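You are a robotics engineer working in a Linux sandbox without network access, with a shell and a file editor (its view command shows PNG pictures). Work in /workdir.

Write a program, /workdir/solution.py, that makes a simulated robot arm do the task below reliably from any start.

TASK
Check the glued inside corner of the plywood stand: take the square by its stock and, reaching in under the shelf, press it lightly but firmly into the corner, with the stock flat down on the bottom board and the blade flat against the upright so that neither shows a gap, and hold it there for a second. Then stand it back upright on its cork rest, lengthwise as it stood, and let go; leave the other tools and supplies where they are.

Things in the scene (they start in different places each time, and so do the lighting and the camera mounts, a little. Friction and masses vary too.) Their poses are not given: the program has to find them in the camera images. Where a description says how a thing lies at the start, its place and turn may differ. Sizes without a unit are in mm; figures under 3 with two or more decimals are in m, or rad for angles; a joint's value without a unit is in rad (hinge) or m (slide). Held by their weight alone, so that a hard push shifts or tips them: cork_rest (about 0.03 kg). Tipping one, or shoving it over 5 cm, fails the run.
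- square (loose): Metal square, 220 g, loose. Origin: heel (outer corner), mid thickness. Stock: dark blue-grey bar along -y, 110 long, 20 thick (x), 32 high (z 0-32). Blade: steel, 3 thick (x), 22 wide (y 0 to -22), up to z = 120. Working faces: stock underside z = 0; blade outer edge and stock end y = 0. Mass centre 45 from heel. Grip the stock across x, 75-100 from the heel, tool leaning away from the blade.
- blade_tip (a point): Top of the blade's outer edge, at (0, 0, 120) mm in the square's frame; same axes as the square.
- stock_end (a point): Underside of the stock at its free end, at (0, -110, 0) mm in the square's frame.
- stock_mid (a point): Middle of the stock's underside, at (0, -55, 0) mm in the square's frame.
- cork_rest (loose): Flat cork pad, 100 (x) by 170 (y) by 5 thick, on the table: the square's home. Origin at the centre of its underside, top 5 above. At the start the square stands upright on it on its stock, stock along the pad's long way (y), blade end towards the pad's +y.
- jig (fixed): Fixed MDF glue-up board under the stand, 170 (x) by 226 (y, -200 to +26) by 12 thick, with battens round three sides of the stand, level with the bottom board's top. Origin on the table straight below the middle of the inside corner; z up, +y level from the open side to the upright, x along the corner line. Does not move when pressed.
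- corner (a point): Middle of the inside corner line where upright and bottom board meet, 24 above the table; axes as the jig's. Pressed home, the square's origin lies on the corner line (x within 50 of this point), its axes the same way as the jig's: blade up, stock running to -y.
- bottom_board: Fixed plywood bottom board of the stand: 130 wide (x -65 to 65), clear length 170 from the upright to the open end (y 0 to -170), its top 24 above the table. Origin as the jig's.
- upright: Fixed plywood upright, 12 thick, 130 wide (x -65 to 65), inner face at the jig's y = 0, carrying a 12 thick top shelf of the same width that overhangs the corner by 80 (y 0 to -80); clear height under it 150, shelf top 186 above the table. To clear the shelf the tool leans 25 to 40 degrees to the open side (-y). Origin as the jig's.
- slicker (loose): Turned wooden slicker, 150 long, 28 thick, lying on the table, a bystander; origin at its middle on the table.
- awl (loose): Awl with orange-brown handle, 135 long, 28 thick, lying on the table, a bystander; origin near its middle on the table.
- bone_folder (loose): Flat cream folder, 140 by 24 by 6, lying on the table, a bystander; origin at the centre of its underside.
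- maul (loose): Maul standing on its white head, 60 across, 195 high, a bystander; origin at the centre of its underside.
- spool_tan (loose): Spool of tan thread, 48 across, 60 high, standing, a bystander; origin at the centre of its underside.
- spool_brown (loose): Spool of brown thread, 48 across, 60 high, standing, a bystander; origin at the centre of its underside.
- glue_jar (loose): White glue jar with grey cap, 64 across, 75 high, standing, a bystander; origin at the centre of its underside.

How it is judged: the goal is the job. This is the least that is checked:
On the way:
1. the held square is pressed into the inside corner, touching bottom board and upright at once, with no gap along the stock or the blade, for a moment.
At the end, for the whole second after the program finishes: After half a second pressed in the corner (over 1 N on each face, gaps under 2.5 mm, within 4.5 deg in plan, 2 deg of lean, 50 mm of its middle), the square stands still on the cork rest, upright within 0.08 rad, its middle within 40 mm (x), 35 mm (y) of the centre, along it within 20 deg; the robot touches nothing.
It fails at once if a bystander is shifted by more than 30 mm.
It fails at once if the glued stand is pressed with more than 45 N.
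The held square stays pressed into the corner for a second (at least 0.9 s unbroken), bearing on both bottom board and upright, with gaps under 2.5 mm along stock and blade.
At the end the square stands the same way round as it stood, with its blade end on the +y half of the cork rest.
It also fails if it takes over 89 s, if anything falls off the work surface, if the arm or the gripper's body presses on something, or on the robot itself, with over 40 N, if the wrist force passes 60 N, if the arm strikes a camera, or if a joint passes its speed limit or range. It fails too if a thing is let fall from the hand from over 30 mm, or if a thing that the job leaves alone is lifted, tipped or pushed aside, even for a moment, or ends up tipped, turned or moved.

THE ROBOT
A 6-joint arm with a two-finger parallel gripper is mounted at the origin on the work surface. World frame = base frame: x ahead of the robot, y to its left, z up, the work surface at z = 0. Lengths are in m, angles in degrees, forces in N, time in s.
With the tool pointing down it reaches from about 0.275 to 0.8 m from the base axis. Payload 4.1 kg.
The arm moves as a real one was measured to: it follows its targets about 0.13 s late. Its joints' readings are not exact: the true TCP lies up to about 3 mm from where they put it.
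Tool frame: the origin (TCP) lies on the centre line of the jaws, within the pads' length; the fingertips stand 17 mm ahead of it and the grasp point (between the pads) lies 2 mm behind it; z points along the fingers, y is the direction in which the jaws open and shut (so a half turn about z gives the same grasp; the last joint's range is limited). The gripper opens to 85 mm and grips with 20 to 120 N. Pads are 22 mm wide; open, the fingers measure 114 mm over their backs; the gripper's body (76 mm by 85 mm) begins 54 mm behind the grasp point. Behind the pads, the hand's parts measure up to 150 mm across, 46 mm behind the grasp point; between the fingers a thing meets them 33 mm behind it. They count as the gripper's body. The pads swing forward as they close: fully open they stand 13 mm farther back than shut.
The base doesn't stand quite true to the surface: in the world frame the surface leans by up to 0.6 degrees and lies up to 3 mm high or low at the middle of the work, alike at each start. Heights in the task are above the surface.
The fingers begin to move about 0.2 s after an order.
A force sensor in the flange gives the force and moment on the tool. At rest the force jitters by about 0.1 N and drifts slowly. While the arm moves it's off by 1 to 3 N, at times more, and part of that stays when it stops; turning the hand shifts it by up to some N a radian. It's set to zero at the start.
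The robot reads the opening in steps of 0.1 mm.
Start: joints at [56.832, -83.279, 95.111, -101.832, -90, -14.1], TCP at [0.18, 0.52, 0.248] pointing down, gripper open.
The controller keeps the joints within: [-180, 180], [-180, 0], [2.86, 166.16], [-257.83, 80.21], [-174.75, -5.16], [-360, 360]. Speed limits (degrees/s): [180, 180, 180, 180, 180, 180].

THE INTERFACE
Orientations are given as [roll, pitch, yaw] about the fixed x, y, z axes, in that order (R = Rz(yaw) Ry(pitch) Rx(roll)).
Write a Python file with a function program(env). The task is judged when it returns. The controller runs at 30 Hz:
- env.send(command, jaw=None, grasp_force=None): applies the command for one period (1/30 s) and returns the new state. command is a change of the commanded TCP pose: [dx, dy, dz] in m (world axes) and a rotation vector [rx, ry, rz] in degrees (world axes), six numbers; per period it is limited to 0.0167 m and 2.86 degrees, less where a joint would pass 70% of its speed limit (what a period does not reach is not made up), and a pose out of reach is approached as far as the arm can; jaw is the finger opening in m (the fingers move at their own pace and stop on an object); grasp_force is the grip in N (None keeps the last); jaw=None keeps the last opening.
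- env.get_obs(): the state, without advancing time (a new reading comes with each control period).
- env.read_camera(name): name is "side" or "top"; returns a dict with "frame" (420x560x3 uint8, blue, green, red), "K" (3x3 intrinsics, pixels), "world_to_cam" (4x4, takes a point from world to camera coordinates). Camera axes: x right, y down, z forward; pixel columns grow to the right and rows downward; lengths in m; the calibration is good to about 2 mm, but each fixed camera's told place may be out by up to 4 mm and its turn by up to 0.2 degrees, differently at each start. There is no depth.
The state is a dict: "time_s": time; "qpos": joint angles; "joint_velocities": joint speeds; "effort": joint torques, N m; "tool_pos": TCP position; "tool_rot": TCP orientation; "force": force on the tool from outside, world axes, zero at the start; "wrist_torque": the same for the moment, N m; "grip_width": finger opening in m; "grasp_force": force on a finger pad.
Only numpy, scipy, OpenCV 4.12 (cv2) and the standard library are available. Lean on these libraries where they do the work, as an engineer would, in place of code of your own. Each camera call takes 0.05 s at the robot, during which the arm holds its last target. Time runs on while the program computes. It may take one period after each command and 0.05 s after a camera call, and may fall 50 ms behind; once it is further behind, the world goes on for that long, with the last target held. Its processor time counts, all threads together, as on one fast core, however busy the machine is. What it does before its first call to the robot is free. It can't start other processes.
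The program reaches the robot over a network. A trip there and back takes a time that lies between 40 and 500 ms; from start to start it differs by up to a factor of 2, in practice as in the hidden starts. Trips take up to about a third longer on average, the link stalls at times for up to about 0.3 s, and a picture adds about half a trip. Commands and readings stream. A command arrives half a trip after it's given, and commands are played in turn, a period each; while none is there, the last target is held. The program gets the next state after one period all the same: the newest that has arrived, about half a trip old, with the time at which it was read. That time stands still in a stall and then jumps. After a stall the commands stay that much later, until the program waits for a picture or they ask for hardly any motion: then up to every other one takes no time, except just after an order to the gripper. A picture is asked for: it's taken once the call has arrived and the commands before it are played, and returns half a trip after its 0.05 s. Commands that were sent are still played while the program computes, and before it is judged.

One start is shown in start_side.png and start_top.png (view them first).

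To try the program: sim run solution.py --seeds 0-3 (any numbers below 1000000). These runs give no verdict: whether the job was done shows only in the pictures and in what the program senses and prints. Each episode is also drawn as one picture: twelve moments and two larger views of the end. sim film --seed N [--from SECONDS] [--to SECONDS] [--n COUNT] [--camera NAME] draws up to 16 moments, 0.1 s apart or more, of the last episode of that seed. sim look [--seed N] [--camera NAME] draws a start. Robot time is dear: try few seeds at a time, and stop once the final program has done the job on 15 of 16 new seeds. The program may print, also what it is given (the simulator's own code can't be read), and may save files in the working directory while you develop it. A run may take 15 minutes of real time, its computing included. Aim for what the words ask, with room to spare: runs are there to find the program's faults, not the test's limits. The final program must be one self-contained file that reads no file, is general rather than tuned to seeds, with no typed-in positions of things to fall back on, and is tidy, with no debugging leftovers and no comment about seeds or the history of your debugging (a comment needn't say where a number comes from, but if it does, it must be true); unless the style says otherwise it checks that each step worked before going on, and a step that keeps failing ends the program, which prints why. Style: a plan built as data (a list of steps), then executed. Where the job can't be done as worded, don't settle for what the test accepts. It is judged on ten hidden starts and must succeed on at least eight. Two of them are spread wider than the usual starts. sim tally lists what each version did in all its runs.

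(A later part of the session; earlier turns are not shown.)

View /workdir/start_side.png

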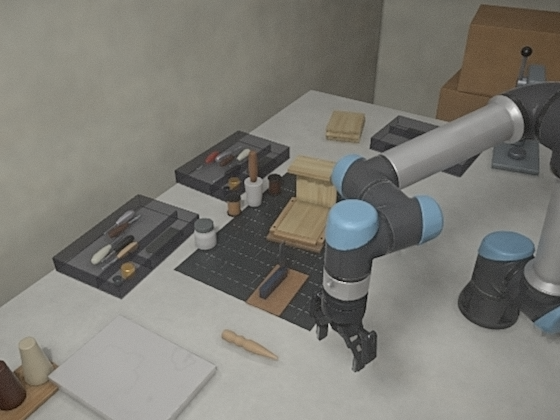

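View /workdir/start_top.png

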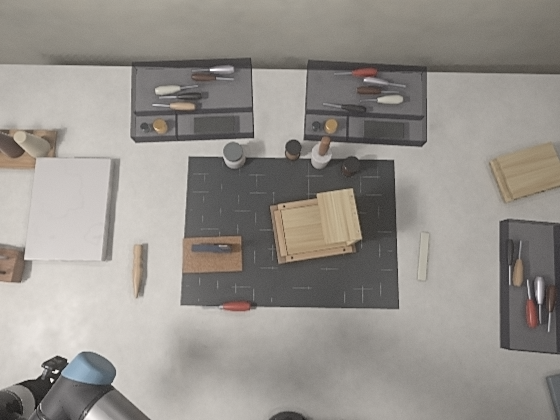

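```bash
cd /workdir; python3 - <<'E'
import re
s=open('vis.py').read()
s='\n'.join(l for l in s.split('\n') if not re.search(r"DZ|SH\.append|print\('   blade",l))
open('part_vis.py','w').write(s)
E
cat > exp.py <<'E'

DT=1/30
LEAN=32
def grip_frame(h):
    c,s=np.cos(np.radians(LEAN)),np.sin(np.radians(LEAN))
    T=np.eye(4); T[:3,:3]=np.array([(0,-c,-s),(-1,0,0),(0,s,-c)]).T; T[:3,3]=(0,-0.086,h); return T
class Arm:
    def __init__(s,env):
        s.env=env; s.state=env.get_obs(); s.target=s.pose()
    def pose(s):
        T=frame(s.state['tool_pos']); T[:3,:3]=Rotation.from_euler('xyz',s.state['tool_rot'],degrees=True).as_matrix(); return T
    def send(s,T,**k):
        r=Rotation.from_matrix(T[:3,:3]@s.target[:3,:3].T).as_rotvec(degrees=True)
        s.state=s.env.send([*(T[:3,3]-s.target[:3,3]),*r],**k); s.target=T
    def wait(s,t,**k):
        for i in range(round(t/DT)): s.send(s.target,**k); k={}
    def move(s,G,v=0.2):
        A=s.target; d=G[:3,3]-A[:3,3]; r=Rotation.from_matrix(G[:3,:3]@A[:3,:3].T).as_rotvec()
        n=int((0.4+max(np.linalg.norm(d)/v,np.linalg.norm(r)/0.7))/DT)
        for u in np.arange(1,n+1)/n:
            u=u**3*(10-15*u+6*u*u); T=frame(A[:3,3]+u*d); T[:3,:3]=Rotation.from_rotvec(u*r).as_matrix()@A[:3,:3]; s.send(T)
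    def force(s):
        s.wait(0.5); F=[]
        for i in range(8): s.wait(DT); F.append(s.state['force'])
        return np.mean(F,0)
    def touch(s,d,far,v=0.003,th=2.5):
        d=np.array(d,float); f0=s.force()
        for i in range(int(far/v/DT)):
            s.send(frame(d*v*DT)@s.target)
            if (f0-s.state['force'])@d>th: return s.pose()
        raise StepFailed('no touch')
def program(env):
    a=Arm(env); M=env.mark
    a.move(frame(yaw=32)@a.target,0.3); a.wait(0.3)
    V=[View([env.read_camera(n) for _ in range(2)]) for n in('top','side')]
    j=find_stand(V);c=find_cork(V,j);q=find_square(V,c)
    up=lambda z:frame((0,0,z))
    G=grip_frame(0.023)
    a.wait(DT,jaw=0.045,grasp_force=100)
    a.move(up(0.14)@q@G,0.3); a.move(up(0.006)@q@G,0.1)
    M('touch cork'); p=a.touch((0,0,-1),0.02); print('cork touch',p[2,3]); a.wait(0.5)
    g=q@G; g[2,3]=p[2,3]+0.006; a.move(g); a.wait(0.5)
    M('close'); a.wait(1.5,jaw=0.0); print(a.state['grip_width'],a.state['grasp_force'])
    M('lift'); a.move(up(0.1)@g,0.1); a.wait(0.6)
    M('carry'); a.move(j@frame((0,-0.1,0.1))@G); a.move(j@frame((0,-0.1,0.038))@G,0.1); a.move(j@frame((0,-0.014,0.032))@G,0.08)
    M('touch board'); p=a.touch((0,0,-1),0.02); print('board',(np.linalg.inv(j)@p@np.linalg.inv(G))[:3,3]); a.wait(1)
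    a.move(up(0.002)@p)
    M('touch up'); p=a.touch(j[:3,1],0.03); print('upright',(np.linalg.inv(j)@p@np.linalg.inv(G))[:3,3]); a.wait(1)
    a.move(frame(-j[:3,1]*0.0015)@p); f0=a.force()
    M('press')
    for i in range(180):
        f=j[:3,:3].T@(a.state['force']-f0); e=np.array([0,f[1]+8,f[2]-8])
        a.send(frame(j[:3,:3]@np.clip(e*0.00012,-0.002,0.002)*DT)@a.target)
    M('out'); a.move(j@frame((0,-0.02,0.036))@G,0.05); a.wait(0.6); a.move(j@frame((0,-0.1,0.038))@G,0.1); a.move(j@frame((0,-0.1,0.1))@G,0.1)
    a.move(up(0.1)@g); a.move(up(0.005)@g,0.1)
    M('place'); p=a.touch((0,0,-1),0.02); print(p[2,3]-g[2,3]); a.wait(0.5)
    M('open'); a.wait(1,jaw=0.06); a.move(up(0.14)@g,0.1)
E
cat > part_log.py <<'E'

_program=program
def program(env):
    import pickle
    L=dict(states=[],top=[],side=[],marks=[],cmd=[])
    class P:
        def get_obs(s): return env.get_obs()
        def send(s,c,**k):
            r=env.send(c,**k); L['states'].append(r); L['cmd'].append(list(c)); return r
        def read_camera(s,n):
            r=env.read_camera(n); L[n].append(r); return r
        def mark(s,m): L['marks'].append((len(L['states']),m))
    p=P()
    if 'PLAN' in globals():
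        def wrap(st):
            def f(*a):
                p.mark(st.name); return st.action(*a)
            return st._replace(action=f)
        PLAN[:]=[wrap(st) for st in PLAN]
    try: _program(p)
    finally:
        key='%d'%(abs(L['top'][0]['world_to_cam'][0,3])*1e7)
        pickle.dump(L,open(f'data/sr{key}.pkl','wb')); print('KEY',key)
E
cat > show.py <<'E'
import pickle,sys,numpy as np
from scipy.spatial.transform import Rotation as R
np.set_printoptions(precision=2,suppress=True,linewidth=200,floatmode='fixed')
L=pickle.load(open(f'data/sr{sys.argv[1]}.pkl','rb')); S=L['states']; mk=dict(L['marks'])
C=np.cumsum(np.array(L['cmd'])[:,:3],0)+S[0]['tool_pos']
t0,t1,st=float(sys.argv[2]),float(sys.argv[3]),int(sys.argv[4])
for i,s in enumerate(S):
    if i in mk: print('---',mk[i],round(s['time_s'],2))
    if t0<=s['time_s']<=t1 and i%st==0:
        M=R.from_euler('xyz',s['tool_rot'],degrees=True).as_matrix(); x=-M[:,1]; B=np.array([x,np.cross((0,0,1),x),(0,0,1)])
        print('%.2f'%s['time_s'],s['tool_pos'][1:]*1e3,'err',B@(C[i]-s['tool_pos'])*1e3,'p%.2f'%s['tool_rot'][1],'F',B@s['force'],'T(cNm)',B@s['wrist_torque']*100,'%.1f %.0f'%(s['grip_width']*1e3,s['grasp_force']))
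E
cat part_vis.py exp.py part_log.py > dev.py; time sim run dev.py --seeds 0; python3 show.py 279589 9 60 5
```

```text
seed 0: ran (56.78 s, 0.51 s of it while the program computed)
  peaks (forces smoothed over 0.04 s; joint_speed as a share of its limit): {'wrist_N': 14.28, 'joint_speed': 0.27}
  printed:
    cork touch 0.019346346570122533
    0.0185 98.23464632034302
    board [ 6.56202845e-05 -1.40254376e-02  2.13482271e-02]
    upright [0.00024903 0.00024779 0.02301335]
    0.0002594592903808479
    KEY 279589
seed 0 drawn, picture: /workdir/pics/film_10_0.png
1 run
--- touch cork 7.72
9.02 [252.93  32.91] err [-0.00  0.00 -0.61] p32.00 F [ 2.74  0.90 -2.55] T(cNm) [-88.34  -5.92  -3.22] 45.0 0
9.18 [252.93  32.40] err [-0.00  0.00 -0.60] p32.00 F [ 3.01  1.04 -2.47] T(cNm) [-86.60  -6.12  -3.51] 45.0 0
9.35 [252.93  31.90] err [-0.00  0.00 -0.60] p32.00 F [ 2.23  1.02 -2.58] T(cNm) [-87.66  -5.41  -3.36] 45.0 0
9.52 [252.93  31.39] err [-0.00  0.00 -0.59] p32.00 F [ 2.66  1.24 -3.13] T(cNm) [-87.59  -3.97  -3.07] 45.0 0
9.68 [252.93  30.91] err [-0.00  0.00 -0.61] p32.00 F [ 2.62  1.57 -2.77] T(cNm) [-86.61  -5.94  -2.80] 45.0 0
9.85 [252.93  30.40] err [-0.00  0.00 -0.60] p32.00 F [ 2.28  1.37 -2.15] T(cNm) [-86.22  -4.14  -2.59] 45.0 0
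10.02 [252.93  29.90] err [-0.00  0.00 -0.60] p32.00 F [ 3.43  1.60 -2.33] T(cNm) [-86.12  -6.03  -3.25] 45.0 0
10.18 [252.93  29.41] err [ 0.00  0.00 -0.61] p32.00 F [ 2.38  1.01 -2.64] T(cNm) [-87.32  -4.55  -3.85] 45.0 0
10.35 [252.93  28.90] err [-0.00  0.00 -0.60] p32.00 F [ 2.53  1.57 -2.54] T(cNm) [-86.24  -5.59  -2.42] 45.0 0
10.52 [252.93  28.40] err [-0.00  0.00 -0.60] p32.00 F [ 2.57  0.63 -2.74] T(cNm) [-88.30  -4.52  -3.69] 45.0 0
10.68 [252.93  27.90] err [ 0.00  0.00 -0.60] p32.00 F [ 2.04  0.84 -2.25] T(cNm) [-87.93  -4.96  -3.27] 45.0 0
10.85 [252.93  27.40] err [-0.01  0.00 -0.60] p32.00 F [ 2.80  0.70 -2.33] T(cNm) [-88.04  -5.92  -4.53] 45.0 0
11.02 [252.93  26.89] err [-0.01  0.00 -0.59] p32.00 F [ 2.39  0.83 -2.87] T(cNm) [-90.03  -4.44  -3.06] 45.0 0
11.18 [252.93  26.40] err [ 0.00  0.00 -0.60] p32.00 F [ 2.86  0.78 -3.37] T(cNm) [-87.97  -4.14  -3.70] 45.0 0
11.35 [252.93  25.90] err [-0.00  0.00 -0.60] p32.00 F [ 3.44  0.73 -3.34] T(cNm) [-89.43  -7.05  -5.22] 45.0 0
11.52 [252.93  25.40] err [-0.00  0.00 -0.60] p32.00 F [ 3.08  0.75 -3.29] T(cNm) [-89.35  -6.26  -4.34] 45.0 0
11.68 [252.93  24.90] err [-0.00  0.00 -0.60] p32.00 F [ 2.67  0.66 -2.56] T(cNm) [-89.23  -5.53  -4.49] 45.0 0
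11.85 [252.93  24.40] err [ 0.00  0.00 -0.60] p32.00 F [ 2.67  1.04 -2.94] T(cNm) [-89.67  -3.67  -3.76] 45.0 0
12.02 [252.93  23.91] err [ 0.00  0.00 -0.61] p32.00 F [ 2.10  1.15 -3.61] T(cNm) [-87.53  -3.00  -3.24] 45.0 0
12.18 [252.93  23.40] err [-0.00  0.00 -0.60] p32.00 F [ 2.26  0.73 -3.24] T(cNm) [-89.40  -2.90  -2.13] 45.0 0
12.35 [252.93  22.91] err [ 0.00  0.00 -0.61] p32.00 F [ 2.45  0.36 -2.96] T(cNm) [-90.07  -6.20  -4.31] 45.0 0
12.52 [252.94  22.40] err [-0.01  0.01 -0.60] p32.00 F [ 2.13  0.41 -3.29] T(cNm) [-89.50  -3.06  -3.15] 45.0 0
12.68 [252.93  21.91] err [ 0.00  0.00 -0.61] p32.00 F [ 2.38  0.59 -3.08] T(cNm) [-90.10  -4.23  -3.01] 45.0 0
12.85 [252.93  21.40] err [-0.00 -0.00 -0.60] p32.00 F [ 2.37  0.45 -2.67] T(cNm) [-89.58  -3.25  -2.33] 45.0 0
13.02 [252.93  20.90] err [-0.00  0.00 -0.60] p32.00 F [ 1.66  1.03 -2.71] T(cNm) [-88.04  -2.45  -2.44] 45.0 0
13.18 [252.93  20.40] err [-0.00  0.00 -0.60] p32.00 F [ 2.30  0.55 -2.52] T(cNm) [-88.07  -4.63  -3.36] 45.0 0
13.35 [252.92  19.91] err [ 0.01 -0.00 -0.61] p32.00 F [ 2.74  1.20 -2.37] T(cNm) [-87.58  -6.38  -4.34] 45.0 0
13.52 [252.93  19.47] err [ 0.03  0.00 -0.67] p32.00 F [ 3.54  0.24 -0.98] T(cNm) [-71.99 -16.83  -9.41] 45.0 1
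13.68 [252.94  19.20] err [ 0.09  0.01 -0.60] p32.01 F [4.25 0.59 1.63] T(cNm) [-32.45 -44.88 -25.19] 45.0 2
13.85 [252.95  19.09] err [ 0.12  0.01 -0.49] p32.01 F [4.85 0.81 2.69] T(cNm) [-14.69 -59.57 -33.72] 45.0 3
14.02 [252.95  19.10] err [ 0.13  0.01 -0.50] p32.01 F [4.95 0.82 3.10] T(cNm) [-14.37 -61.48 -33.24] 45.0 3
14.18 [252.95  19.09] err [0.13 0.01 0.08] p32.01 F [4.85 0.87 2.91] T(cNm) [-14.32 -61.36 -33.48] 45.0 3
14.35 [252.94  19.40] err [0.04 0.01 3.98] p32.01 F [ 3.30  1.08 -1.55] T(cNm) [-68.49 -22.44 -11.16] 45.0 1
14.52 [252.92  22.50] err [-0.02 -0.00  2.85] p32.00 F [ 2.77  0.52 -2.92] T(cNm) [-88.60  -5.13  -2.97] 45.0 0
14.68 [252.95  25.08] err [0.04 0.02 0.26] p32.00 F [ 2.67  0.42 -4.16] T(cNm) [-90.37  -2.80  -3.91] 45.0 0
14.85 [252.93  25.34] err [0.00 0.00 0.01] p32.00 F [ 2.56  1.07 -3.92] T(cNm) [-90.35  -3.02  -2.62] 45.0 0
15.02 [252.93  25.35] err [-0.00  0.00 -0.00] p32.00 F [ 2.88  0.85 -4.01] T(cNm) [-90.06  -2.92  -4.25] 45.0 0
--- close 15.05
15.18 [252.94  25.35] err [-0.00  0.01 -0.00] p32.00 F [ 2.66  0.57 -3.98] T(cNm) [-90.68  -3.49  -2.87] 45.0 0
15.35 [252.93  25.35] err [ 0.00  0.00 -0.00] p32.00 F [ 2.55  1.13 -3.81] T(cNm) [-91.05  -2.85  -4.30] 39.1 0
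15.52 [252.96  25.61] err [ 0.13  0.02 -0.26] p32.00 F [ 3.00  0.66 -2.57] T(cNm) [-85.30   1.59   1.01] 18.5 98
15.68 [252.95  25.58] err [ 0.12  0.02 -0.23] p32.00 F [ 2.03  0.79 -1.79] T(cNm) [-67.48  -4.09  -1.42] 18.5 98
15.85 [252.95  25.58] err [ 0.12  0.02 -0.24] p32.00 F [ 2.57  0.63 -1.64] T(cNm) [-68.00  -3.96  -1.11] 18.5 98
16.02 [252.96  25.58] err [ 0.12  0.02 -0.24] p32.00 F [ 2.54  0.73 -1.91] T(cNm) [-68.51  -3.27  -0.42] 18.5 98
16.18 [252.95  25.58] err [ 0.12  0.02 -0.23] p32.00 F [ 2.76  0.90 -1.90] T(cNm) [-68.21  -5.63  -1.33] 18.5 98
16.35 [252.95  25.58] err [ 0.12  0.02 -0.24] p32.00 F [ 2.45  0.63 -1.84] T(cNm) [-67.72  -4.62  -1.82] 18.5 98
16.52 [252.95  25.58] err [ 0.13  0.02 -0.24] p32.00 F [ 2.73  0.62 -1.52] T(cNm) [-67.18  -3.89  -2.01] 18.5 98
--- lift 16.55
16.68 [252.95  25.58] err [0.12 0.02 1.16] p32.00 F [ 2.60  0.61 -2.38] T(cNm) [-70.91   0.41   0.59] 18.5 98
16.85 [252.93  26.24] err [-0.17  0.02  8.24] p31.99 F [ 2.56  0.73 -6.05] T(cNm) [-135.85   -5.08   -4.19] 18.5 98
17.02 [252.92  32.58] err [-0.22  0.01 17.40] p32.00 F [ 2.86  0.64 -5.86] T(cNm) [-135.22   -4.70   -4.05] 18.5 98
17.18 [252.93  46.56] err [-0.16  0.02 24.33] p32.00 F [ 3.20 -0.01 -6.82] T(cNm) [-135.92   -2.40   -3.23] 18.5 98
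17.35 [252.96  66.44] err [-0.09  0.04 26.34] p31.99 F [ 2.55  1.10 -6.68] T(cNm) [-131.39   -3.94   -3.10] 18.5 98
17.52 [252.99  88.19] err [-0.04  0.07 22.69] p31.99 F [ 2.42 -0.72 -7.71] T(cNm) [-131.23   -3.87   -4.47] 18.5 98
17.68 [253.00 107.09] err [-0.01  0.08 14.70] p31.99 F [ 3.83 -0.41 -5.57] T(cNm) [-128.52   -3.92   -4.37] 18.5 98
17.85 [253.00 119.46] err [-0.02  0.08  5.79] p31.98 F [ 2.22 -0.19 -6.56] T(cNm) [-129.23   -3.87   -3.38] 18.5 98
18.02 [252.98 124.39] err [-0.05  0.06  0.96] p31.99 F [ 2.75  0.70 -5.73] T(cNm) [-128.40   -2.32   -2.40] 18.5 98
18.18 [252.97 125.03] err [-0.09  0.05  0.31] p31.99 F [ 1.95  0.85 -5.95] T(cNm) [-131.91   -1.33   -3.53] 18.5 98
18.35 [252.96 125.06] err [-0.12  0.04  0.29] p31.99 F [ 2.22  0.87 -6.02] T(cNm) [-131.84   -2.76   -3.38] 18.5 98
18.52 [252.96 125.06] err [-0.12  0.04  0.29] p31.99 F [ 2.11  0.93 -5.72] T(cNm) [-130.54   -2.25   -3.33] 18.5 98
--- carry 18.55
18.68 [252.95 125.06] err [0.30 2.04 0.27] p31.99 F [ 2.40  0.65 -5.64] T(cNm) [-131.19   -2.85   -3.14] 18.5 98
18.85 [251.32 125.03] err [ 2.33 12.11  0.19] p31.99 F [ 2.36  0.25 -5.99] T(cNm) [-135.41   -2.20   -2.77] 18.5 98
19.02 [241.48 124.92] err [ 5.07 27.63  0.07] p31.98 F [ 2.26  0.88 -6.23] T(cNm) [-139.56   -2.60   -1.48] 18.5 98
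19.18 [218.68 124.74] err [ 6.48 42.90 -0.08] p31.99 F [ 4.08  0.42 -4.68] T(cNm) [-142.23   -3.71   -2.93] 18.5 98
19.35 [183.13 124.46] err [ 5.24 53.54 -0.20] p31.99 F [ 2.05  1.19 -8.31] T(cNm) [-138.44   -1.94   -1.80] 18.5 98
19.52 [138.80 124.12] err [ 1.75 56.71 -0.28] p31.99 F [ 1.22  0.98 -4.21] T(cNm) [-133.01   -0.28   -2.09] 18.5 98
19.68 [ 91.84 123.72] err [-2.13 51.49 -0.25] p31.99 F [ 1.81  0.02 -7.07] T(cNm) [-125.60    1.22   -0.19] 18.5 98
19.85 [ 49.01 123.34] err [-4.27 39.18 -0.14] p31.99 F [ 1.50  2.94 -7.05] T(cNm) [-122.67    2.10    0.40] 18.5 98
20.02 [ 16.05 123.03] err [-3.78 23.11  0.01] p31.99 F [ 0.92  1.18 -7.26] T(cNm) [-122.96    3.26   -0.15] 18.5 98
20.18 [ -3.76 122.88] err [-1.68  8.39  0.12] p31.99 F [ 0.29  1.90 -5.48] T(cNm) [-122.69    4.48    0.88] 18.5 98
20.35 [-11.22 122.78] err [-0.32  1.12 -0.31] p31.99 F [ 0.39  1.52 -5.64] T(cNm) [-125.09    3.63    0.74] 18.5 98
20.52 [-12.24 122.31] err [-0.10  0.11 -6.87] p31.99 F [ 0.08  1.06 -5.24] T(cNm) [-127.40    5.30    0.67] 18.5 98
20.68 [-12.30 116.65] err [ -0.05   0.07 -16.99] p31.98 F [-0.40  1.20 -5.56] T(cNm) [-126.63    2.05   -0.13] 18.5 98
20.85 [-12.31 102.59] err [ -0.02   0.07 -21.91] p31.99 F [-0.02  1.52 -3.87] T(cNm) [-127.13    1.91    0.98] 18.5 98
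21.02 [-12.30  84.18] err [ -0.09   0.06 -17.80] p31.99 F [ 0.76  0.83 -5.25] T(cNm) [-131.13    3.25    0.69] 18.5 98
21.18 [-12.30  68.91] err [-0.20  0.02 -7.75] p31.99 F [ 0.53  1.10 -5.15] T(cNm) [-132.56    1.91    0.19] 18.5 98
21.35 [-12.31  61.86] err [-0.23  0.25 -0.88] p32.00 F [ 0.41  1.28 -4.92] T(cNm) [-132.61    1.14    0.68] 18.5 98
21.52 [-12.51  60.80] err [-0.16  3.67 -0.07] p31.99 F [ 0.41  0.52 -5.12] T(cNm) [-133.63    2.82   -1.29] 18.5 98
21.68 [-15.27  60.55] err [-0.13 10.40 -0.50] p31.99 F [ 0.29 -0.21 -5.86] T(cNm) [-135.23    3.33   -0.18] 18.5 98
21.85 [-23.23  59.96] err [-0.11 17.09 -0.96] p31.99 F [-1.09  0.06 -4.19] T(cNm) [-134.75    2.71    1.02] 18.5 98
22.02 [-36.48  58.97] err [-0.09 21.03 -1.23] p31.98 F [ 0.04 -0.01 -5.95] T(cNm) [-134.05    4.38    0.58] 18.5 98
22.18 [-52.92  57.76] err [-0.08 20.85 -1.22] p31.99 F [ 0.05  0.36 -6.80] T(cNm) [-131.94    3.89    1.01] 18.5 98
22.35 [-69.30  56.54] err [-0.09 16.62 -0.92] p31.98 F [ 1.16 -0.29 -5.58] T(cNm) [-129.38    2.57   -0.79] 18.5 98
22.52 [-82.46  55.57] err [-0.12  9.78 -0.45] p31.99 F [ 0.83 -0.57 -5.12] T(cNm) [-129.30    2.88   -1.13] 18.5 98
22.68 [-90.30  55.02] err [-0.10  3.21 -0.02] p31.99 F [ 0.25  1.37 -5.72] T(cNm) [-126.89    3.77    1.28] 18.5 98
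--- touch board 22.75
22.85 [-92.95  54.80] err [-0.14  0.39  0.20] p31.99 F [ 0.25 -0.20 -5.51] T(cNm) [-132.17    2.02   -1.28] 18.5 98
23.02 [-93.25  54.77] err [-0.15  0.07  0.23] p31.99 F [ 0.35  0.24 -4.88] T(cNm) [-132.03    2.06   -0.60] 18.5 98
23.18 [-93.27  54.77] err [-0.14  0.05  0.23] p31.99 F [ 0.55  0.52 -5.09] T(cNm) [-131.52    2.78    0.04] 18.5 98
23.35 [-93.27  54.77] err [-0.15  0.05  0.23] p31.99 F [ 0.19  0.18 -5.25] T(cNm) [-132.79    2.80   -1.39] 18.5 98
23.52 [-93.27  54.77] err [-0.14  0.05  0.13] p31.99 F [ 0.62  0.12 -5.20] T(cNm) [-131.21    2.70    0.60] 18.5 98
23.68 [-93.26  54.70] err [-0.14  0.06 -0.30] p31.99 F [ 0.80  0.46 -4.59] T(cNm) [-131.60    1.44   -0.82] 18.5 98
23.85 [-93.27  54.27] err [-0.14  0.05 -0.37] p31.99 F [ 0.22  0.36 -5.45] T(cNm) [-131.73    3.41   -0.44] 18.5 98
24.02 [-93.27  53.77] err [-0.14  0.05 -0.37] p31.99 F [ 0.69  0.46 -6.16] T(cNm) [-132.33    2.66   -1.52] 18.5 98
24.18 [-93.27  53.27] err [-0.14  0.05 -0.37] p31.99 F [ 0.06  0.82 -5.64] T(cNm) [-131.28    4.43    0.96] 18.5 98
24.35 [-93.27  52.76] err [-0.15  0.05 -0.36] p31.99 F [-0.57  0.94 -5.50] T(cNm) [-129.74    4.75    1.62] 18.5 98
24.52 [-93.27  52.28] err [-0.14  0.05 -0.38] p31.99 F [ 0.43  1.28 -5.01] T(cNm) [-130.10    2.64    0.40] 18.5 98
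24.68 [-93.27  51.77] err [-0.14  0.05 -0.37] p31.99 F [ 0.90  0.47 -4.92] T(cNm) [-131.25    0.74   -1.52] 18.5 98
24.85 [-93.27  51.28] err [-0.15  0.05 -0.38] p31.99 F [ 0.83  0.97 -5.27] T(cNm) [-129.97    0.65   -0.14] 18.5 98
25.02 [-93.27  50.77] err [-0.15  0.05 -0.37] p31.99 F [ 0.64  0.84 -5.09] T(cNm) [-129.30    2.53   -0.48] 18.5 98
25.18 [-93.27  50.26] err [-0.15  0.05 -0.36] p31.99 F [ 0.55  1.12 -5.73] T(cNm) [-130.76    2.05   -0.58] 18.5 98
25.35 [-93.27  49.77] err [-0.15  0.05 -0.37] p31.99 F [ 1.04  1.17 -5.54] T(cNm) [-131.27    1.98   -0.82] 18.5 98
25.52 [-93.27  49.26] err [-0.14  0.05 -0.36] p31.99 F [ 0.38  0.82 -5.31] T(cNm) [-128.82    0.92   -0.21] 18.5 98
25.68 [-93.26  48.76] err [-0.15  0.05 -0.36] p31.99 F [ 0.60  0.99 -5.13] T(cNm) [-128.79    1.57    0.54] 18.5 98
25.85 [-93.26  48.27] err [-0.15  0.05 -0.37] p31.99 F [ 0.45  1.28 -4.59] T(cNm) [-128.61    1.27   -0.40] 18.5 98
26.02 [-93.27  47.77] err [-0.15  0.05 -0.37] p31.99 F [ 0.34  1.07 -4.22] T(cNm) [-127.82    1.34   -0.09] 18.5 98
26.18 [-93.27  47.27] err [-0.15  0.05 -0.37] p31.99 F [ 0.23  1.18 -4.61] T(cNm) [-127.75    1.99    0.50] 18.5 98
26.35 [-93.27  46.78] err [-0.15  0.05 -0.38] p31.99 F [ 0.12  1.46 -5.13] T(cNm) [-127.33    2.70   -0.15] 18.5 98
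26.52 [-93.26  46.27] err [-0.15  0.06 -0.37] p31.98 F [ 0.85  1.39 -5.02] T(cNm) [-126.73    0.98    0.20] 18.5 98
26.68 [-93.27  45.77] err [-0.14  0.05 -0.37] p31.99 F [ 0.90  1.54 -5.39] T(cNm) [-126.57    1.29    0.15] 18.5 98
26.85 [-93.26  45.27] err [-0.15  0.05 -0.37] p31.98 F [ 0.95  1.96 -5.25] T(cNm) [-127.27    1.70    1.29] 18.5 98
26.92 [-93.27  45.07] err [-0.15  0.05 -0.67] p31.99 F [ 0.34  1.79 -5.49] T(cNm) [-127.12    3.19    1.19] 18.5 98
27.18 [-93.27  44.61] err [-0.14  0.05 -0.71] p31.99 F [ 0.11  1.33 -5.21] T(cNm) [-122.80    1.64   -1.58] 18.5 98
27.35 [-93.29  44.46] err [-0.10  0.04 -1.06] p31.99 F [ 0.07  1.10 -4.30] T(cNm) [-103.24   -4.33   -6.28] 18.5 98
27.52 [-93.38  44.27] err [ 0.01 -0.01 -1.07] p32.01 F [ 1.95 -0.19  1.80] T(cNm) [-33.97 -49.71 -32.71] 18.5 98
27.68 [-93.48  44.19] err [ 0.19 -0.05 -0.99] p32.03 F [ 3.93 -0.05  6.76] T(cNm) [ 34.21 -93.91 -57.74] 18.5 99
27.85 [-93.55  44.16] err [ 0.34 -0.08 -0.96] p32.05 F [ 5.29  0.10 10.31] T(cNm) [  74.56 -116.89  -70.12] 18.5 100
28.02 [-93.56  44.14] err [ 0.35 -0.09 -0.94] p32.05 F [ 5.35 -0.17 10.25] T(cNm) [  77.55 -119.50  -71.93] 18.5 100
28.18 [-93.56  44.14] err [ 0.34 -0.09 -0.94] p32.05 F [ 5.07  0.04 10.54] T(cNm) [  77.08 -119.81  -71.70] 18.5 100
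28.35 [-93.56  44.14] err [ 0.35 -0.09 -0.94] p32.05 F [ 5.20  0.34 10.40] T(cNm) [  77.80 -118.97  -71.81] 18.5 100
28.52 [-93.56  44.15] err [ 0.36 -0.09 -0.62] p32.05 F [ 5.15  0.29 10.70] T(cNm) [  76.67 -119.87  -71.86] 18.5 100
28.68 [-93.54  44.22] err [ 0.35 -0.10  1.47] p32.04 F [1.58 1.29 3.31] T(cNm) [ 14.26 -25.03 -15.74] 18.5 99
--- touch up 28.85
28.85 [-93.24  45.00] err [-0.10  0.04  1.35] p31.98 F [ 0.72  0.75 -5.93] T(cNm) [-132.73   -0.23   -2.17] 18.5 98
29.02 [-93.23  46.03] err [-0.12  0.05  0.32] p31.98 F [ 0.21  0.93 -4.82] T(cNm) [-128.21    1.96   -0.29] 18.5 98
29.18 [-93.22  46.13] err [-0.14  0.05  0.23] p31.98 F [ 0.89  1.45 -5.50] T(cNm) [-129.52    1.80    0.00] 18.5 98
29.35 [-93.22  46.12] err [-0.15  0.05  0.23] p31.98 F [ 0.23  1.15 -4.93] T(cNm) [-129.08    1.87    1.78] 18.5 98
29.52 [-93.22  46.12] err [-0.15  0.05  0.24] p31.98 F [ 0.59  1.17 -5.25] T(cNm) [-128.64    2.17    0.69] 18.5 98
29.68 [-93.22  46.12] err [-0.15  0.35  0.23] p31.98 F [ 0.32  1.32 -5.56] T(cNm) [-129.24    2.50    0.29] 18.5 98
29.85 [-93.41  46.12] err [-0.15  0.65  0.23] p31.98 F [ 0.20  0.63 -5.72] T(cNm) [-130.25    3.27   -0.03] 18.5 98
30.02 [-93.86  46.12] err [-0.15  0.67  0.23] p31.98 F [ 0.57  0.90 -5.61] T(cNm) [-130.34    1.88   -0.69] 18.5 98
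< truncated lines 145-169 >
...8.5 98
34.35 [-106.09   46.12] err [-0.15  0.68  0.23] p31.98 F [-0.54  0.60 -5.55] T(cNm) [-131.02    4.10    1.07] 18.5 98
34.52 [-106.56   46.12] err [-0.15  0.68  0.23] p31.98 F [-0.23  0.23 -5.15] T(cNm) [-139.59    2.26    0.18] 18.5 98
34.68 [-106.77   46.05] err [-0.18  0.75  0.30] p31.95 F [-0.03 -3.74 -4.80] T(cNm) [-211.61   -0.35   -1.45] 18.5 98
34.85 [-106.82   46.02] err [-0.20  0.69  0.33] p31.92 F [ 0.33 -6.76 -4.70] T(cNm) [-258.39   -9.84   -6.88] 18.5 98
35.02 [-106.82   46.02] err [-0.21  0.69  0.33] p31.92 F [ 0.48 -6.61 -4.64] T(cNm) [-259.78  -10.61   -7.04] 18.5 98
35.18 [-106.83   46.03] err [-0.20  0.68  0.32] p31.92 F [ 0.71 -6.96 -4.57] T(cNm) [-259.68  -10.73   -7.71] 18.5 98
35.35 [-106.83   46.03] err [-0.21  0.68  0.33] p31.92 F [ 0.48 -6.75 -4.15] T(cNm) [-259.37  -10.06   -7.36] 18.5 98
35.52 [-106.83   46.04] err [-0.20  0.68  0.31] p31.92 F [ 0.59 -6.78 -4.73] T(cNm) [-259.66  -10.16   -6.81] 18.5 98
35.68 [-106.82   46.03] err [-0.20  0.60  0.31] p31.92 F [ 0.57 -6.49 -4.86] T(cNm) [-259.44  -10.18   -6.55] 18.5 98
35.85 [-106.74   46.04] err [-0.09 -0.74  0.13] p31.92 F [ 0.48 -5.73 -4.60] T(cNm) [-241.94   -8.30   -7.01] 18.5 98
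36.02 [-106.24   46.00] err [-0.06 -1.02  0.07] p31.96 F [ 0.15  1.24 -4.42] T(cNm) [-127.72    2.24   -0.66] 18.5 98
36.18 [-105.34   45.86] err [-0.13 -0.09  0.20] p31.95 F [-0.29  0.79 -4.95] T(cNm) [-131.42    4.76    0.11] 18.5 98
36.35 [-105.21   45.84] err [-0.15  0.04  0.23] p31.95 F [-0.21  0.90 -5.10] T(cNm) [-131.81    4.15    0.33] 18.5 98
36.52 [-105.19   45.84] err [-0.15  0.06  0.23] p31.95 F [-0.44  0.72 -5.29] T(cNm) [-129.15    4.36    0.29] 18.5 98
36.68 [-105.19   45.83] err [-0.15  0.06  0.23] p31.95 F [-0.04  0.70 -5.22] T(cNm) [-130.82    3.26    0.10] 18.5 98
--- press 36.82
36.85 [-105.20   45.84] err [-0.15  0.12  0.16] p31.95 F [ 0.01  0.56 -4.92] T(cNm) [-131.22    4.02   -0.39] 18.5 98
37.02 [-105.25   45.79] err [-0.14  0.21  0.05] p31.95 F [-0.18  0.42 -5.19] T(cNm) [-131.20    4.61    0.72] 18.5 98
37.18 [-105.37   45.65] err [-0.15  0.24  0.03] p31.95 F [-0.08  0.69 -5.07] T(cNm) [-129.77    4.07   -0.31] 18.5 98
37.35 [-105.51   45.49] err [-0.15  0.26  0.03] p31.95 F [ 0.13  1.15 -5.12] T(cNm) [-128.35    4.33    0.29] 18.5 98
37.52 [-105.67   45.33] err [-0.15  0.27  0.03] p31.95 F [-0.42  1.26 -5.00] T(cNm) [-128.76    5.47    1.48] 18.5 98
37.68 [-105.83   45.17] err [-0.15  0.27  0.03] p31.95 F [-0.04  1.44 -5.03] T(cNm) [-128.49    4.09    2.08] 18.5 98
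37.85 [-105.99   45.02] err [-0.15  0.28  0.03] p31.95 F [-0.10  1.56 -4.66] T(cNm) [-128.22    4.01    1.63] 18.5 98
38.02 [-106.16   44.85] err [-0.16  0.27  0.05] p31.95 F [ 0.18  1.21 -5.19] T(cNm) [-128.84    2.99    0.22] 18.5 98
38.18 [-106.32   44.71] err [-0.15  0.28  0.03] p31.95 F [-0.08  1.41 -5.24] T(cNm) [-127.87    3.99    0.59] 18.5 98
38.35 [-106.50   44.59] err [-0.12  0.27 -0.02] p31.95 F [-0.52  0.65 -4.33] T(cNm) [-122.25    3.84   -0.90] 18.5 98
38.52 [-106.64   44.47] err [-0.11  0.29 -0.03] p31.95 F [-0.13  0.07 -3.87] T(cNm) [-121.00   -0.38   -4.56] 18.5 98
38.68 [-106.70   44.40] err [-0.08  0.36 -0.09] p31.95 F [ 0.38 -2.01 -2.10] T(cNm) [-130.53  -20.33  -21.02] 18.5 98
38.85 [-106.72   44.34] err [-0.06  0.44 -0.12] p31.94 F [ 1.05 -3.35 -1.33] T(cNm) [-138.81  -36.98  -31.12] 18.5 98
39.02 [-106.75   44.32] err [-0.05  0.48 -0.16] p31.93 F [ 2.08 -4.60  0.58] T(cNm) [-142.42  -56.83  -44.41] 18.5 99
39.18 [-106.77   44.30] err [-0.04  0.51 -0.19] p31.93 F [ 2.67 -5.48  1.75] T(cNm) [-143.83  -71.36  -54.46] 18.5 99
39.35 [-106.78   44.29] err [-0.04  0.53 -0.19] p31.93 F [ 3.05 -5.98  2.14] T(cNm) [-146.01  -79.92  -58.38] 18.5 99
39.52 [-106.78   44.28] err [-0.04  0.56 -0.20] p31.93 F [ 3.57 -6.51  2.49] T(cNm) [-148.05  -85.45  -61.92] 18.5 99
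39.68 [-106.78   44.28] err [-0.03  0.57 -0.20] p31.92 F [ 3.19 -6.93  3.19] T(cNm) [-150.58  -86.95  -64.13] 18.5 99
39.85 [-106.79   44.28] err [-0.03  0.57 -0.20] p31.92 F [ 3.23 -6.86  2.97] T(cNm) [-153.23  -88.73  -64.92] 18.5 99
40.02 [-106.80   44.28] err [-0.04  0.58 -0.20] p31.92 F [ 3.29 -6.85  2.90] T(cNm) [-155.01  -89.04  -65.74] 18.5 99
40.18 [-106.79   44.29] err [-0.03  0.59 -0.20] p31.92 F [ 3.11 -7.45  2.45] T(cNm) [-157.17  -88.97  -65.66] 18.5 99
40.35 [-106.80   44.29] err [-0.03  0.59 -0.21] p31.92 F [ 3.11 -6.96  2.67] T(cNm) [-157.34  -89.48  -65.44] 18.5 99
40.52 [-106.80   44.29] err [-0.03  0.59 -0.20] p31.92 F [ 3.32 -7.27  2.98] T(cNm) [-158.61  -89.86  -66.60] 18.5 99
40.68 [-106.80   44.29] err [-0.03  0.60 -0.20] p31.92 F [ 3.16 -6.89  3.15] T(cNm) [-159.61  -89.70  -65.75] 18.5 99
40.85 [-106.80   44.29] err [-0.04  0.59 -0.20] p31.92 F [ 3.62 -7.55  2.70] T(cNm) [-160.43  -88.75  -66.25] 18.5 99
41.02 [-106.81   44.29] err [-0.03  0.59 -0.20] p31.92 F [ 3.34 -7.41  3.16] T(cNm) [-160.35  -88.73  -66.10] 18.5 99
41.18 [-106.80   44.29] err [-0.03  0.59 -0.20] p31.92 F [ 3.43 -7.43  2.74] T(cNm) [-160.58  -88.49  -65.22] 18.5 99
41.35 [-106.79   44.29] err [-0.03  0.60 -0.20] p31.92 F [ 3.33 -7.17  2.55] T(cNm) [-160.80  -87.88  -65.79] 18.5 99
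41.52 [-106.79   44.29] err [-0.04  0.60 -0.19] p31.92 F [ 3.38 -7.67  2.85] T(cNm) [-160.14  -88.62  -65.75] 18.5 99
41.68 [-106.80   44.29] err [-0.04  0.59 -0.20] p31.92 F [ 3.90 -7.73  3.03] T(cNm) [-161.29  -88.20  -66.34] 18.5 99
41.85 [-106.79   44.29] err [-0.03  0.59 -0.20] p31.92 F [ 3.83 -7.47  2.72] T(cNm) [-161.34  -88.27  -65.60] 18.5 99
42.02 [-106.79   44.28] err [-0.04  0.60 -0.20] p31.92 F [ 3.21 -7.75  2.51] T(cNm) [-160.52  -88.62  -66.47] 18.5 99
42.18 [-106.79   44.28] err [-0.04  0.59 -0.20] p31.92 F [ 3.44 -7.26  3.06] T(cNm) [-160.63  -88.44  -66.52] 18.5 99
42.35 [-106.79   44.30] err [-0.03  0.59 -0.21] p31.92 F [ 3.38 -7.33  2.92] T(cNm) [-160.15  -89.85  -66.91] 18.5 99
42.52 [-106.78   44.28] err [-0.04  0.60 -0.20] p31.92 F [ 3.38 -7.80  3.22] T(cNm) [-159.60  -89.79  -65.31] 18.5 99
42.68 [-106.78   44.29] err [-0.04  0.60 -0.20] p31.92 F [ 3.36 -7.17  3.01] T(cNm) [-160.45  -90.53  -68.03] 18.5 99
--- out 42.82
42.85 [-106.79   44.28] err [-0.04  0.52 -0.14] p31.92 F [ 3.26 -7.28  2.96] T(cNm) [-160.55  -90.18  -66.91] 18.5 99
43.02 [-106.69   44.31] err [-0.08 -1.69  1.47] p31.92 F [ 2.69 -6.06  0.92] T(cNm) [-157.97  -63.26  -51.06] 18.5 99
43.18 [-105.56   45.14] err [-0.25 -6.46  4.87] p31.96 F [ 0.49  0.51 -5.87] T(cNm) [-130.28    2.24   -0.11] 18.5 98
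43.35 [-100.88   48.69] err [-0.25 -8.49  6.32] p31.96 F [ 0.99  0.33 -5.86] T(cNm) [-132.73    1.46   -1.37] 18.5 98
43.52 [-94.49  53.55] err [-0.20 -6.28  4.74] p31.97 F [ 0.29  1.01 -5.78] T(cNm) [-130.39    2.59   -0.70] 18.5 98
43.68 [-89.55  57.32] err [-0.13 -2.00  1.68] p31.98 F [ 0.85  1.23 -5.27] T(cNm) [-130.35    1.46   -0.71] 18.5 98
43.85 [-87.81  58.65] err [-0.12 -0.15  0.35] p31.99 F [ 0.39  1.27 -6.04] T(cNm) [-130.60    2.72    0.05] 18.5 98
44.02 [-87.62  58.77] err [-0.14  0.04  0.23] p31.98 F [ 0.04  2.01 -5.83] T(cNm) [-128.58    4.02    1.53] 18.5 98
44.18 [-87.62  58.76] err [-0.15  0.05  0.24] p31.99 F [-0.06  1.70 -6.21] T(cNm) [-129.08    4.21    0.35] 18.5 98
44.35 [-87.62  58.77] err [-0.15 -0.08  0.24] p31.99 F [ 0.01  1.77 -6.24] T(cNm) [-128.67    4.26    1.09] 18.5 98
44.52 [-87.54  58.77] err [-0.15 -4.17  0.34] p31.99 F [-0.24  1.37 -6.03] T(cNm) [-128.58    4.08    0.83] 18.5 98
44.68 [-84.93  58.83] err [ -0.15 -13.90   0.59] p31.99 F [ 0.52  2.08 -5.60] T(cNm) [-123.36    1.34   -0.15] 18.5 98
44.85 [-75.51  59.10] err [ -0.12 -22.93   0.80] p31.99 F [ 0.68  1.26 -5.54] T(cNm) [-122.06    2.91    1.47] 18.5 98
45.02 [-59.31  59.52] err [ -0.08 -25.99   0.88] p31.99 F [-0.59  1.54 -4.03] T(cNm) [-126.49    1.98    0.25] 18.5 98
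45.18 [-40.42  60.03] err [ -0.06 -21.51   0.76] p31.98 F [ 0.03  0.90 -5.30] T(cNm) [-132.21    2.39   -0.73] 18.5 98
45.35 [-24.28  60.45] err [ -0.09 -11.74   0.53] p31.98 F [-0.00  1.77 -5.42] T(cNm) [-132.26    1.66    0.38] 18.5 98
45.52 [-15.02  60.69] err [-0.12 -2.84  0.33] p31.99 F [ 0.10  1.13 -5.98] T(cNm) [-136.10    4.70    0.42] 18.5 98
45.68 [-12.52  60.78] err [-0.15 -0.19  3.81] p31.99 F [ 0.98  1.60 -5.75] T(cNm) [-130.48    2.25    1.11] 18.5 98
45.85 [-12.31  62.99] err [-0.21 -0.00 14.22] p31.99 F [-0.31  0.97 -6.07] T(cNm) [-134.95    2.84   -0.31] 18.5 98
46.02 [-12.30  72.93] err [-0.20  0.01 22.93] p32.00 F [-0.47  0.87 -6.58] T(cNm) [-135.73    3.28   -0.88] 18.5 98
46.18 [-12.31  90.04] err [-0.10  0.04 22.85] p31.99 F [ 0.12  1.33 -6.05] T(cNm) [-130.52    3.18    0.21] 18.5 98
46.35 [-12.31 107.81] err [-0.03  0.07 14.00] p31.99 F [ 0.64  2.17 -7.46] T(cNm) [-127.59    2.55   -0.06] 18.5 98
46.52 [-12.31 119.27] err [-0.01  0.06  3.73] p31.98 F [ 0.41  0.42 -5.97] T(cNm) [-125.65    3.06    1.09] 18.5 98
46.68 [-12.28 122.51] err [ 0.64 -3.27  0.52] p31.99 F [ 0.38  1.30 -5.95] T(cNm) [-128.34    3.58    1.09] 18.5 98
46.85 [-10.17 122.77] err [  3.12 -15.45   0.38] p31.99 F [-0.34  1.18 -5.88] T(cNm) [-123.49    5.52    1.66] 18.5 98
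47.02 [  0.84 122.89] err [  6.14 -32.52   0.52] p32.00 F [ 0.81  2.67 -5.87] T(cNm) [-121.23    4.99    2.78] 18.5 98
47.18 [ 24.93 123.10] err [  7.41 -48.55   0.66] p31.99 F [ 0.10  2.47 -6.93] T(cNm) [-122.22    3.41    0.24] 18.5 98
47.35 [ 61.48 123.43] err [  5.70 -59.03   0.74] p31.99 F [ 0.32  0.54 -6.54] T(cNm) [-124.55    1.03   -1.25] 18.5 98
47.52 [106.29 123.85] err [  1.70 -61.15   0.74] p31.99 F [ 1.67  3.14 -7.03] T(cNm) [-127.38    0.70   -1.71] 18.5 98
47.68 [153.13 124.26] err [ -2.44 -54.19   0.68] p31.99 F [ 2.10  0.22 -5.20] T(cNm) [-131.82   -2.32   -1.80] 18.5 98
47.85 [195.29 124.59] err [ -4.49 -39.91   0.59] p31.99 F [ 0.49  0.76 -5.97] T(cNm) [-136.91   -1.53   -1.85] 18.5 98
48.02 [227.13 124.83] err [ -3.75 -22.29   0.48] p31.99 F [ 2.06 -1.24 -4.22] T(cNm) [-138.81   -1.39   -2.25] 18.5 98
48.18 [245.64 124.97] err [-1.57 -7.19  0.37] p31.99 F [ 1.77  1.42 -5.82] T(cNm) [-136.74   -1.90   -3.20] 18.5 98
48.35 [252.13 125.00] err [-0.35 -0.77 -0.47] p31.99 F [ 2.53  0.82 -5.51] T(cNm) [-133.50   -3.53   -3.00] 18.5 98
48.52 [252.93 124.59] err [-0.12  0.01 -6.74] p31.99 F [ 2.40  1.05 -4.92] T(cNm) [-127.87   -4.01   -2.50] 18.5 98
48.68 [252.99 119.86] err [ -0.05   0.07 -16.86] p31.99 F [ 2.05  0.93 -4.79] T(cNm) [-128.29   -2.81   -2.92] 18.5 98
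48.85 [253.00 107.41] err [ -0.02   0.08 -25.11] p31.98 F [ 3.01  1.44 -5.13] T(cNm) [-125.92   -6.30   -2.79] 18.5 98
49.02 [253.00  88.27] err [ -0.04   0.08 -27.77] p31.99 F [ 1.35  1.85 -4.39] T(cNm) [-129.96   -5.07   -3.61] 18.5 98
49.18 [252.98  66.60] err [ -0.10   0.06 -23.75] p31.99 F [ 3.54  0.65 -5.16] T(cNm) [-130.78   -5.55   -3.67] 18.5 98
49.35 [252.94  47.55] err [ -0.19   0.03 -14.67] p32.00 F [ 2.67 -0.81 -5.01] T(cNm) [-134.11   -4.61   -4.00] 18.5 98
49.52 [252.92  35.24] err [-0.24  0.01 -4.88] p32.00 F [ 3.49  0.73 -5.25] T(cNm) [-136.42   -5.23   -4.59] 18.5 98
--- place 49.58
49.68 [252.92  30.63] err [-0.22  0.01 -0.28] p32.00 F [ 2.66  0.56 -5.37] T(cNm) [-132.63   -3.06   -3.69] 18.5 98
49.85 [252.94  30.09] err [-0.17  0.03  0.26] p31.99 F [ 2.28  0.94 -4.95] T(cNm) [-130.50   -3.91   -3.91] 18.5 98
50.02 [252.95  30.07] err [-0.16  0.04  0.28] p31.99 F [ 2.69  1.21 -4.74] T(cNm) [-128.14   -5.37   -3.56] 18.5 98
50.18 [252.95  30.07] err [-0.15  0.03  0.28] p31.99 F [ 2.55  1.29 -4.90] T(cNm) [-129.46   -4.11   -3.36] 18.5 98
50.35 [252.94  30.07] err [-0.15  0.03  0.18] p31.99 F [ 2.36  1.01 -4.41] T(cNm) [-129.51   -4.43   -3.33] 18.5 98
50.52 [252.96  30.03] err [-0.15  0.04 -0.28] p31.99 F [ 2.42  0.84 -5.33] T(cNm) [-129.12   -3.88   -4.17] 18.5 98
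50.68 [252.95  29.62] err [-0.15  0.03 -0.37] p31.99 F [ 2.18  0.42 -4.70] T(cNm) [-129.46   -4.13   -3.89] 18.5 98
50.73 [252.95  29.47] err [-0.15  0.03 -0.73] p31.99 F [ 2.72  0.98 -4.83] T(cNm) [-129.67   -3.61   -3.38] 18.5 98
51.02 [252.96  28.78] err [-0.14  0.04 -0.54] p31.99 F [ 2.58  0.99 -5.22] T(cNm) [-128.59   -5.69   -3.11] 18.5 98
51.18 [252.95  28.14] err [-0.16  0.04 -0.39] p31.99 F [ 3.16  0.94 -5.16] T(cNm) [-129.69   -6.60   -4.76] 18.5 98
51.35 [252.95  27.62] err [-0.15  0.04 -0.38] p31.99 F [ 2.67  0.61 -5.60] T(cNm) [-132.12   -5.25   -4.23] 18.5 98
51.52 [252.95  27.11] err [-0.16  0.04 -0.37] p31.99 F [ 2.26  0.05 -5.36] T(cNm) [-132.17   -4.17   -4.30] 18.5 98
51.68 [252.95  26.62] err [-0.16  0.04 -0.38] p31.99 F [ 2.56  0.44 -4.99] T(cNm) [-129.81   -3.45   -3.83] 18.5 98
51.85 [252.94  26.12] err [-0.15  0.03 -0.38] p31.99 F [ 2.53  1.36 -5.22] T(cNm) [-129.83   -3.31   -2.67] 18.5 98
52.02 [252.94  25.67] err [-0.13  0.02 -0.42] p31.99 F [ 3.12  1.31 -4.06] T(cNm) [-108.33  -12.49   -8.95] 18.5 98
52.18 [252.94  25.55] err [-0.01  0.02 -0.51] p32.01 F [4.65 0.79 0.27] T(cNm) [-41.64 -52.18 -31.70] 18.5 99
52.35 [252.95  25.52] err [ 0.10  0.02 -0.48] p32.01 F [5.15 1.36 1.30] T(cNm) [-16.56 -62.59 -37.06] 18.5 99
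52.52 [252.94  25.52] err [ 0.10  0.01 -0.48] p32.01 F [4.79 1.05 1.64] T(cNm) [-15.71 -63.68 -38.75] 18.5 99
--- open 52.62
52.68 [252.95  25.53] err [ 0.11  0.01 -0.48] p32.01 F [5.14 1.37 1.55] T(cNm) [-15.32 -64.05 -39.41] 18.5 99
52.85 [252.95  25.53] err [ 0.11  0.01 -0.49] p32.01 F [4.86 1.39 1.51] T(cNm) [-15.48 -64.32 -39.13] 18.5 99
53.02 [252.94  25.08] err [-0.00  0.01 -0.03] p32.00 F [ 2.84  0.88 -3.42] T(cNm) [-89.20  -4.37  -3.21] 36.7 0
53.18 [252.94  25.05] err [-0.01  0.01 -0.01] p32.00 F [ 2.74  0.43 -3.49] T(cNm) [-89.42  -4.80  -3.28] 59.6 0
53.35 [252.93  25.06] err [-0.01  0.00 -0.01] p32.00 F [ 2.36  0.60 -3.49] T(cNm) [-88.52  -3.90  -3.34] 59.9 0
53.52 [252.93  25.05] err [-0.01  0.00 -0.00] p32.00 F [ 2.12  1.10 -3.17] T(cNm) [-89.18  -4.62  -3.71] 59.9 0
53.68 [252.93  25.05] err [-0.00  0.00  0.22] p32.00 F [ 2.73  1.31 -3.31] T(cNm) [-89.39  -4.02  -2.68] 59.9 0
53.85 [252.93  25.17] err [-0.02  0.01  3.48] p32.00 F [ 2.24  1.02 -3.41] T(cNm) [-90.18  -3.55  -3.67] 59.9 0
54.02 [252.91  27.44] err [-0.06 -0.01 10.79] p32.00 F [ 2.69  0.82 -3.16] T(cNm) [-91.24  -4.60  -3.90] 59.9 0
54.18 [252.90  35.14] err [-0.06 -0.02 19.35] p32.01 F [ 3.28  1.36 -3.52] T(cNm) [-91.89  -4.40  -3.59] 59.9 0
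54.35 [252.91  49.44] err [-0.04 -0.02 26.55] p32.00 F [ 2.69  0.17 -3.97] T(cNm) [-92.26  -6.19  -5.06] 59.9 0
54.52 [252.93  69.46] err [ 0.01  0.01 30.60] p32.00 F [ 3.85 -0.35 -4.72] T(cNm) [-91.51  -5.34  -5.16] 59.9 0
54.68 [252.96  92.89] err [ 0.06  0.03 30.59] p32.00 F [ 2.69  0.16 -3.58] T(cNm) [-90.70  -2.53  -3.41] 59.9 0
54.85 [252.98 116.62] err [ 0.09  0.05 26.53] p32.00 F [ 3.11  2.06 -4.23] T(cNm) [-90.16  -3.97  -4.54] 59.9 0
55.02 [252.97 137.50] err [ 0.10  0.04 19.32] p32.00 F [ 3.36  1.27 -4.32] T(cNm) [-87.16  -3.43  -3.36] 59.9 0
55.18 [252.96 153.01] err [ 0.09  0.03 10.72] p31.99 F [ 2.44  0.92 -3.47] T(cNm) [-87.10  -4.64  -3.67] 59.9 0
55.35 [252.96 161.91] err [0.06 0.03 3.43] p31.99 F [ 2.56  1.43 -3.35] T(cNm) [-89.08  -4.29  -4.20] 59.9 0

real	2m40.287s
user	0m0.065s
sys	0m0.034s
```

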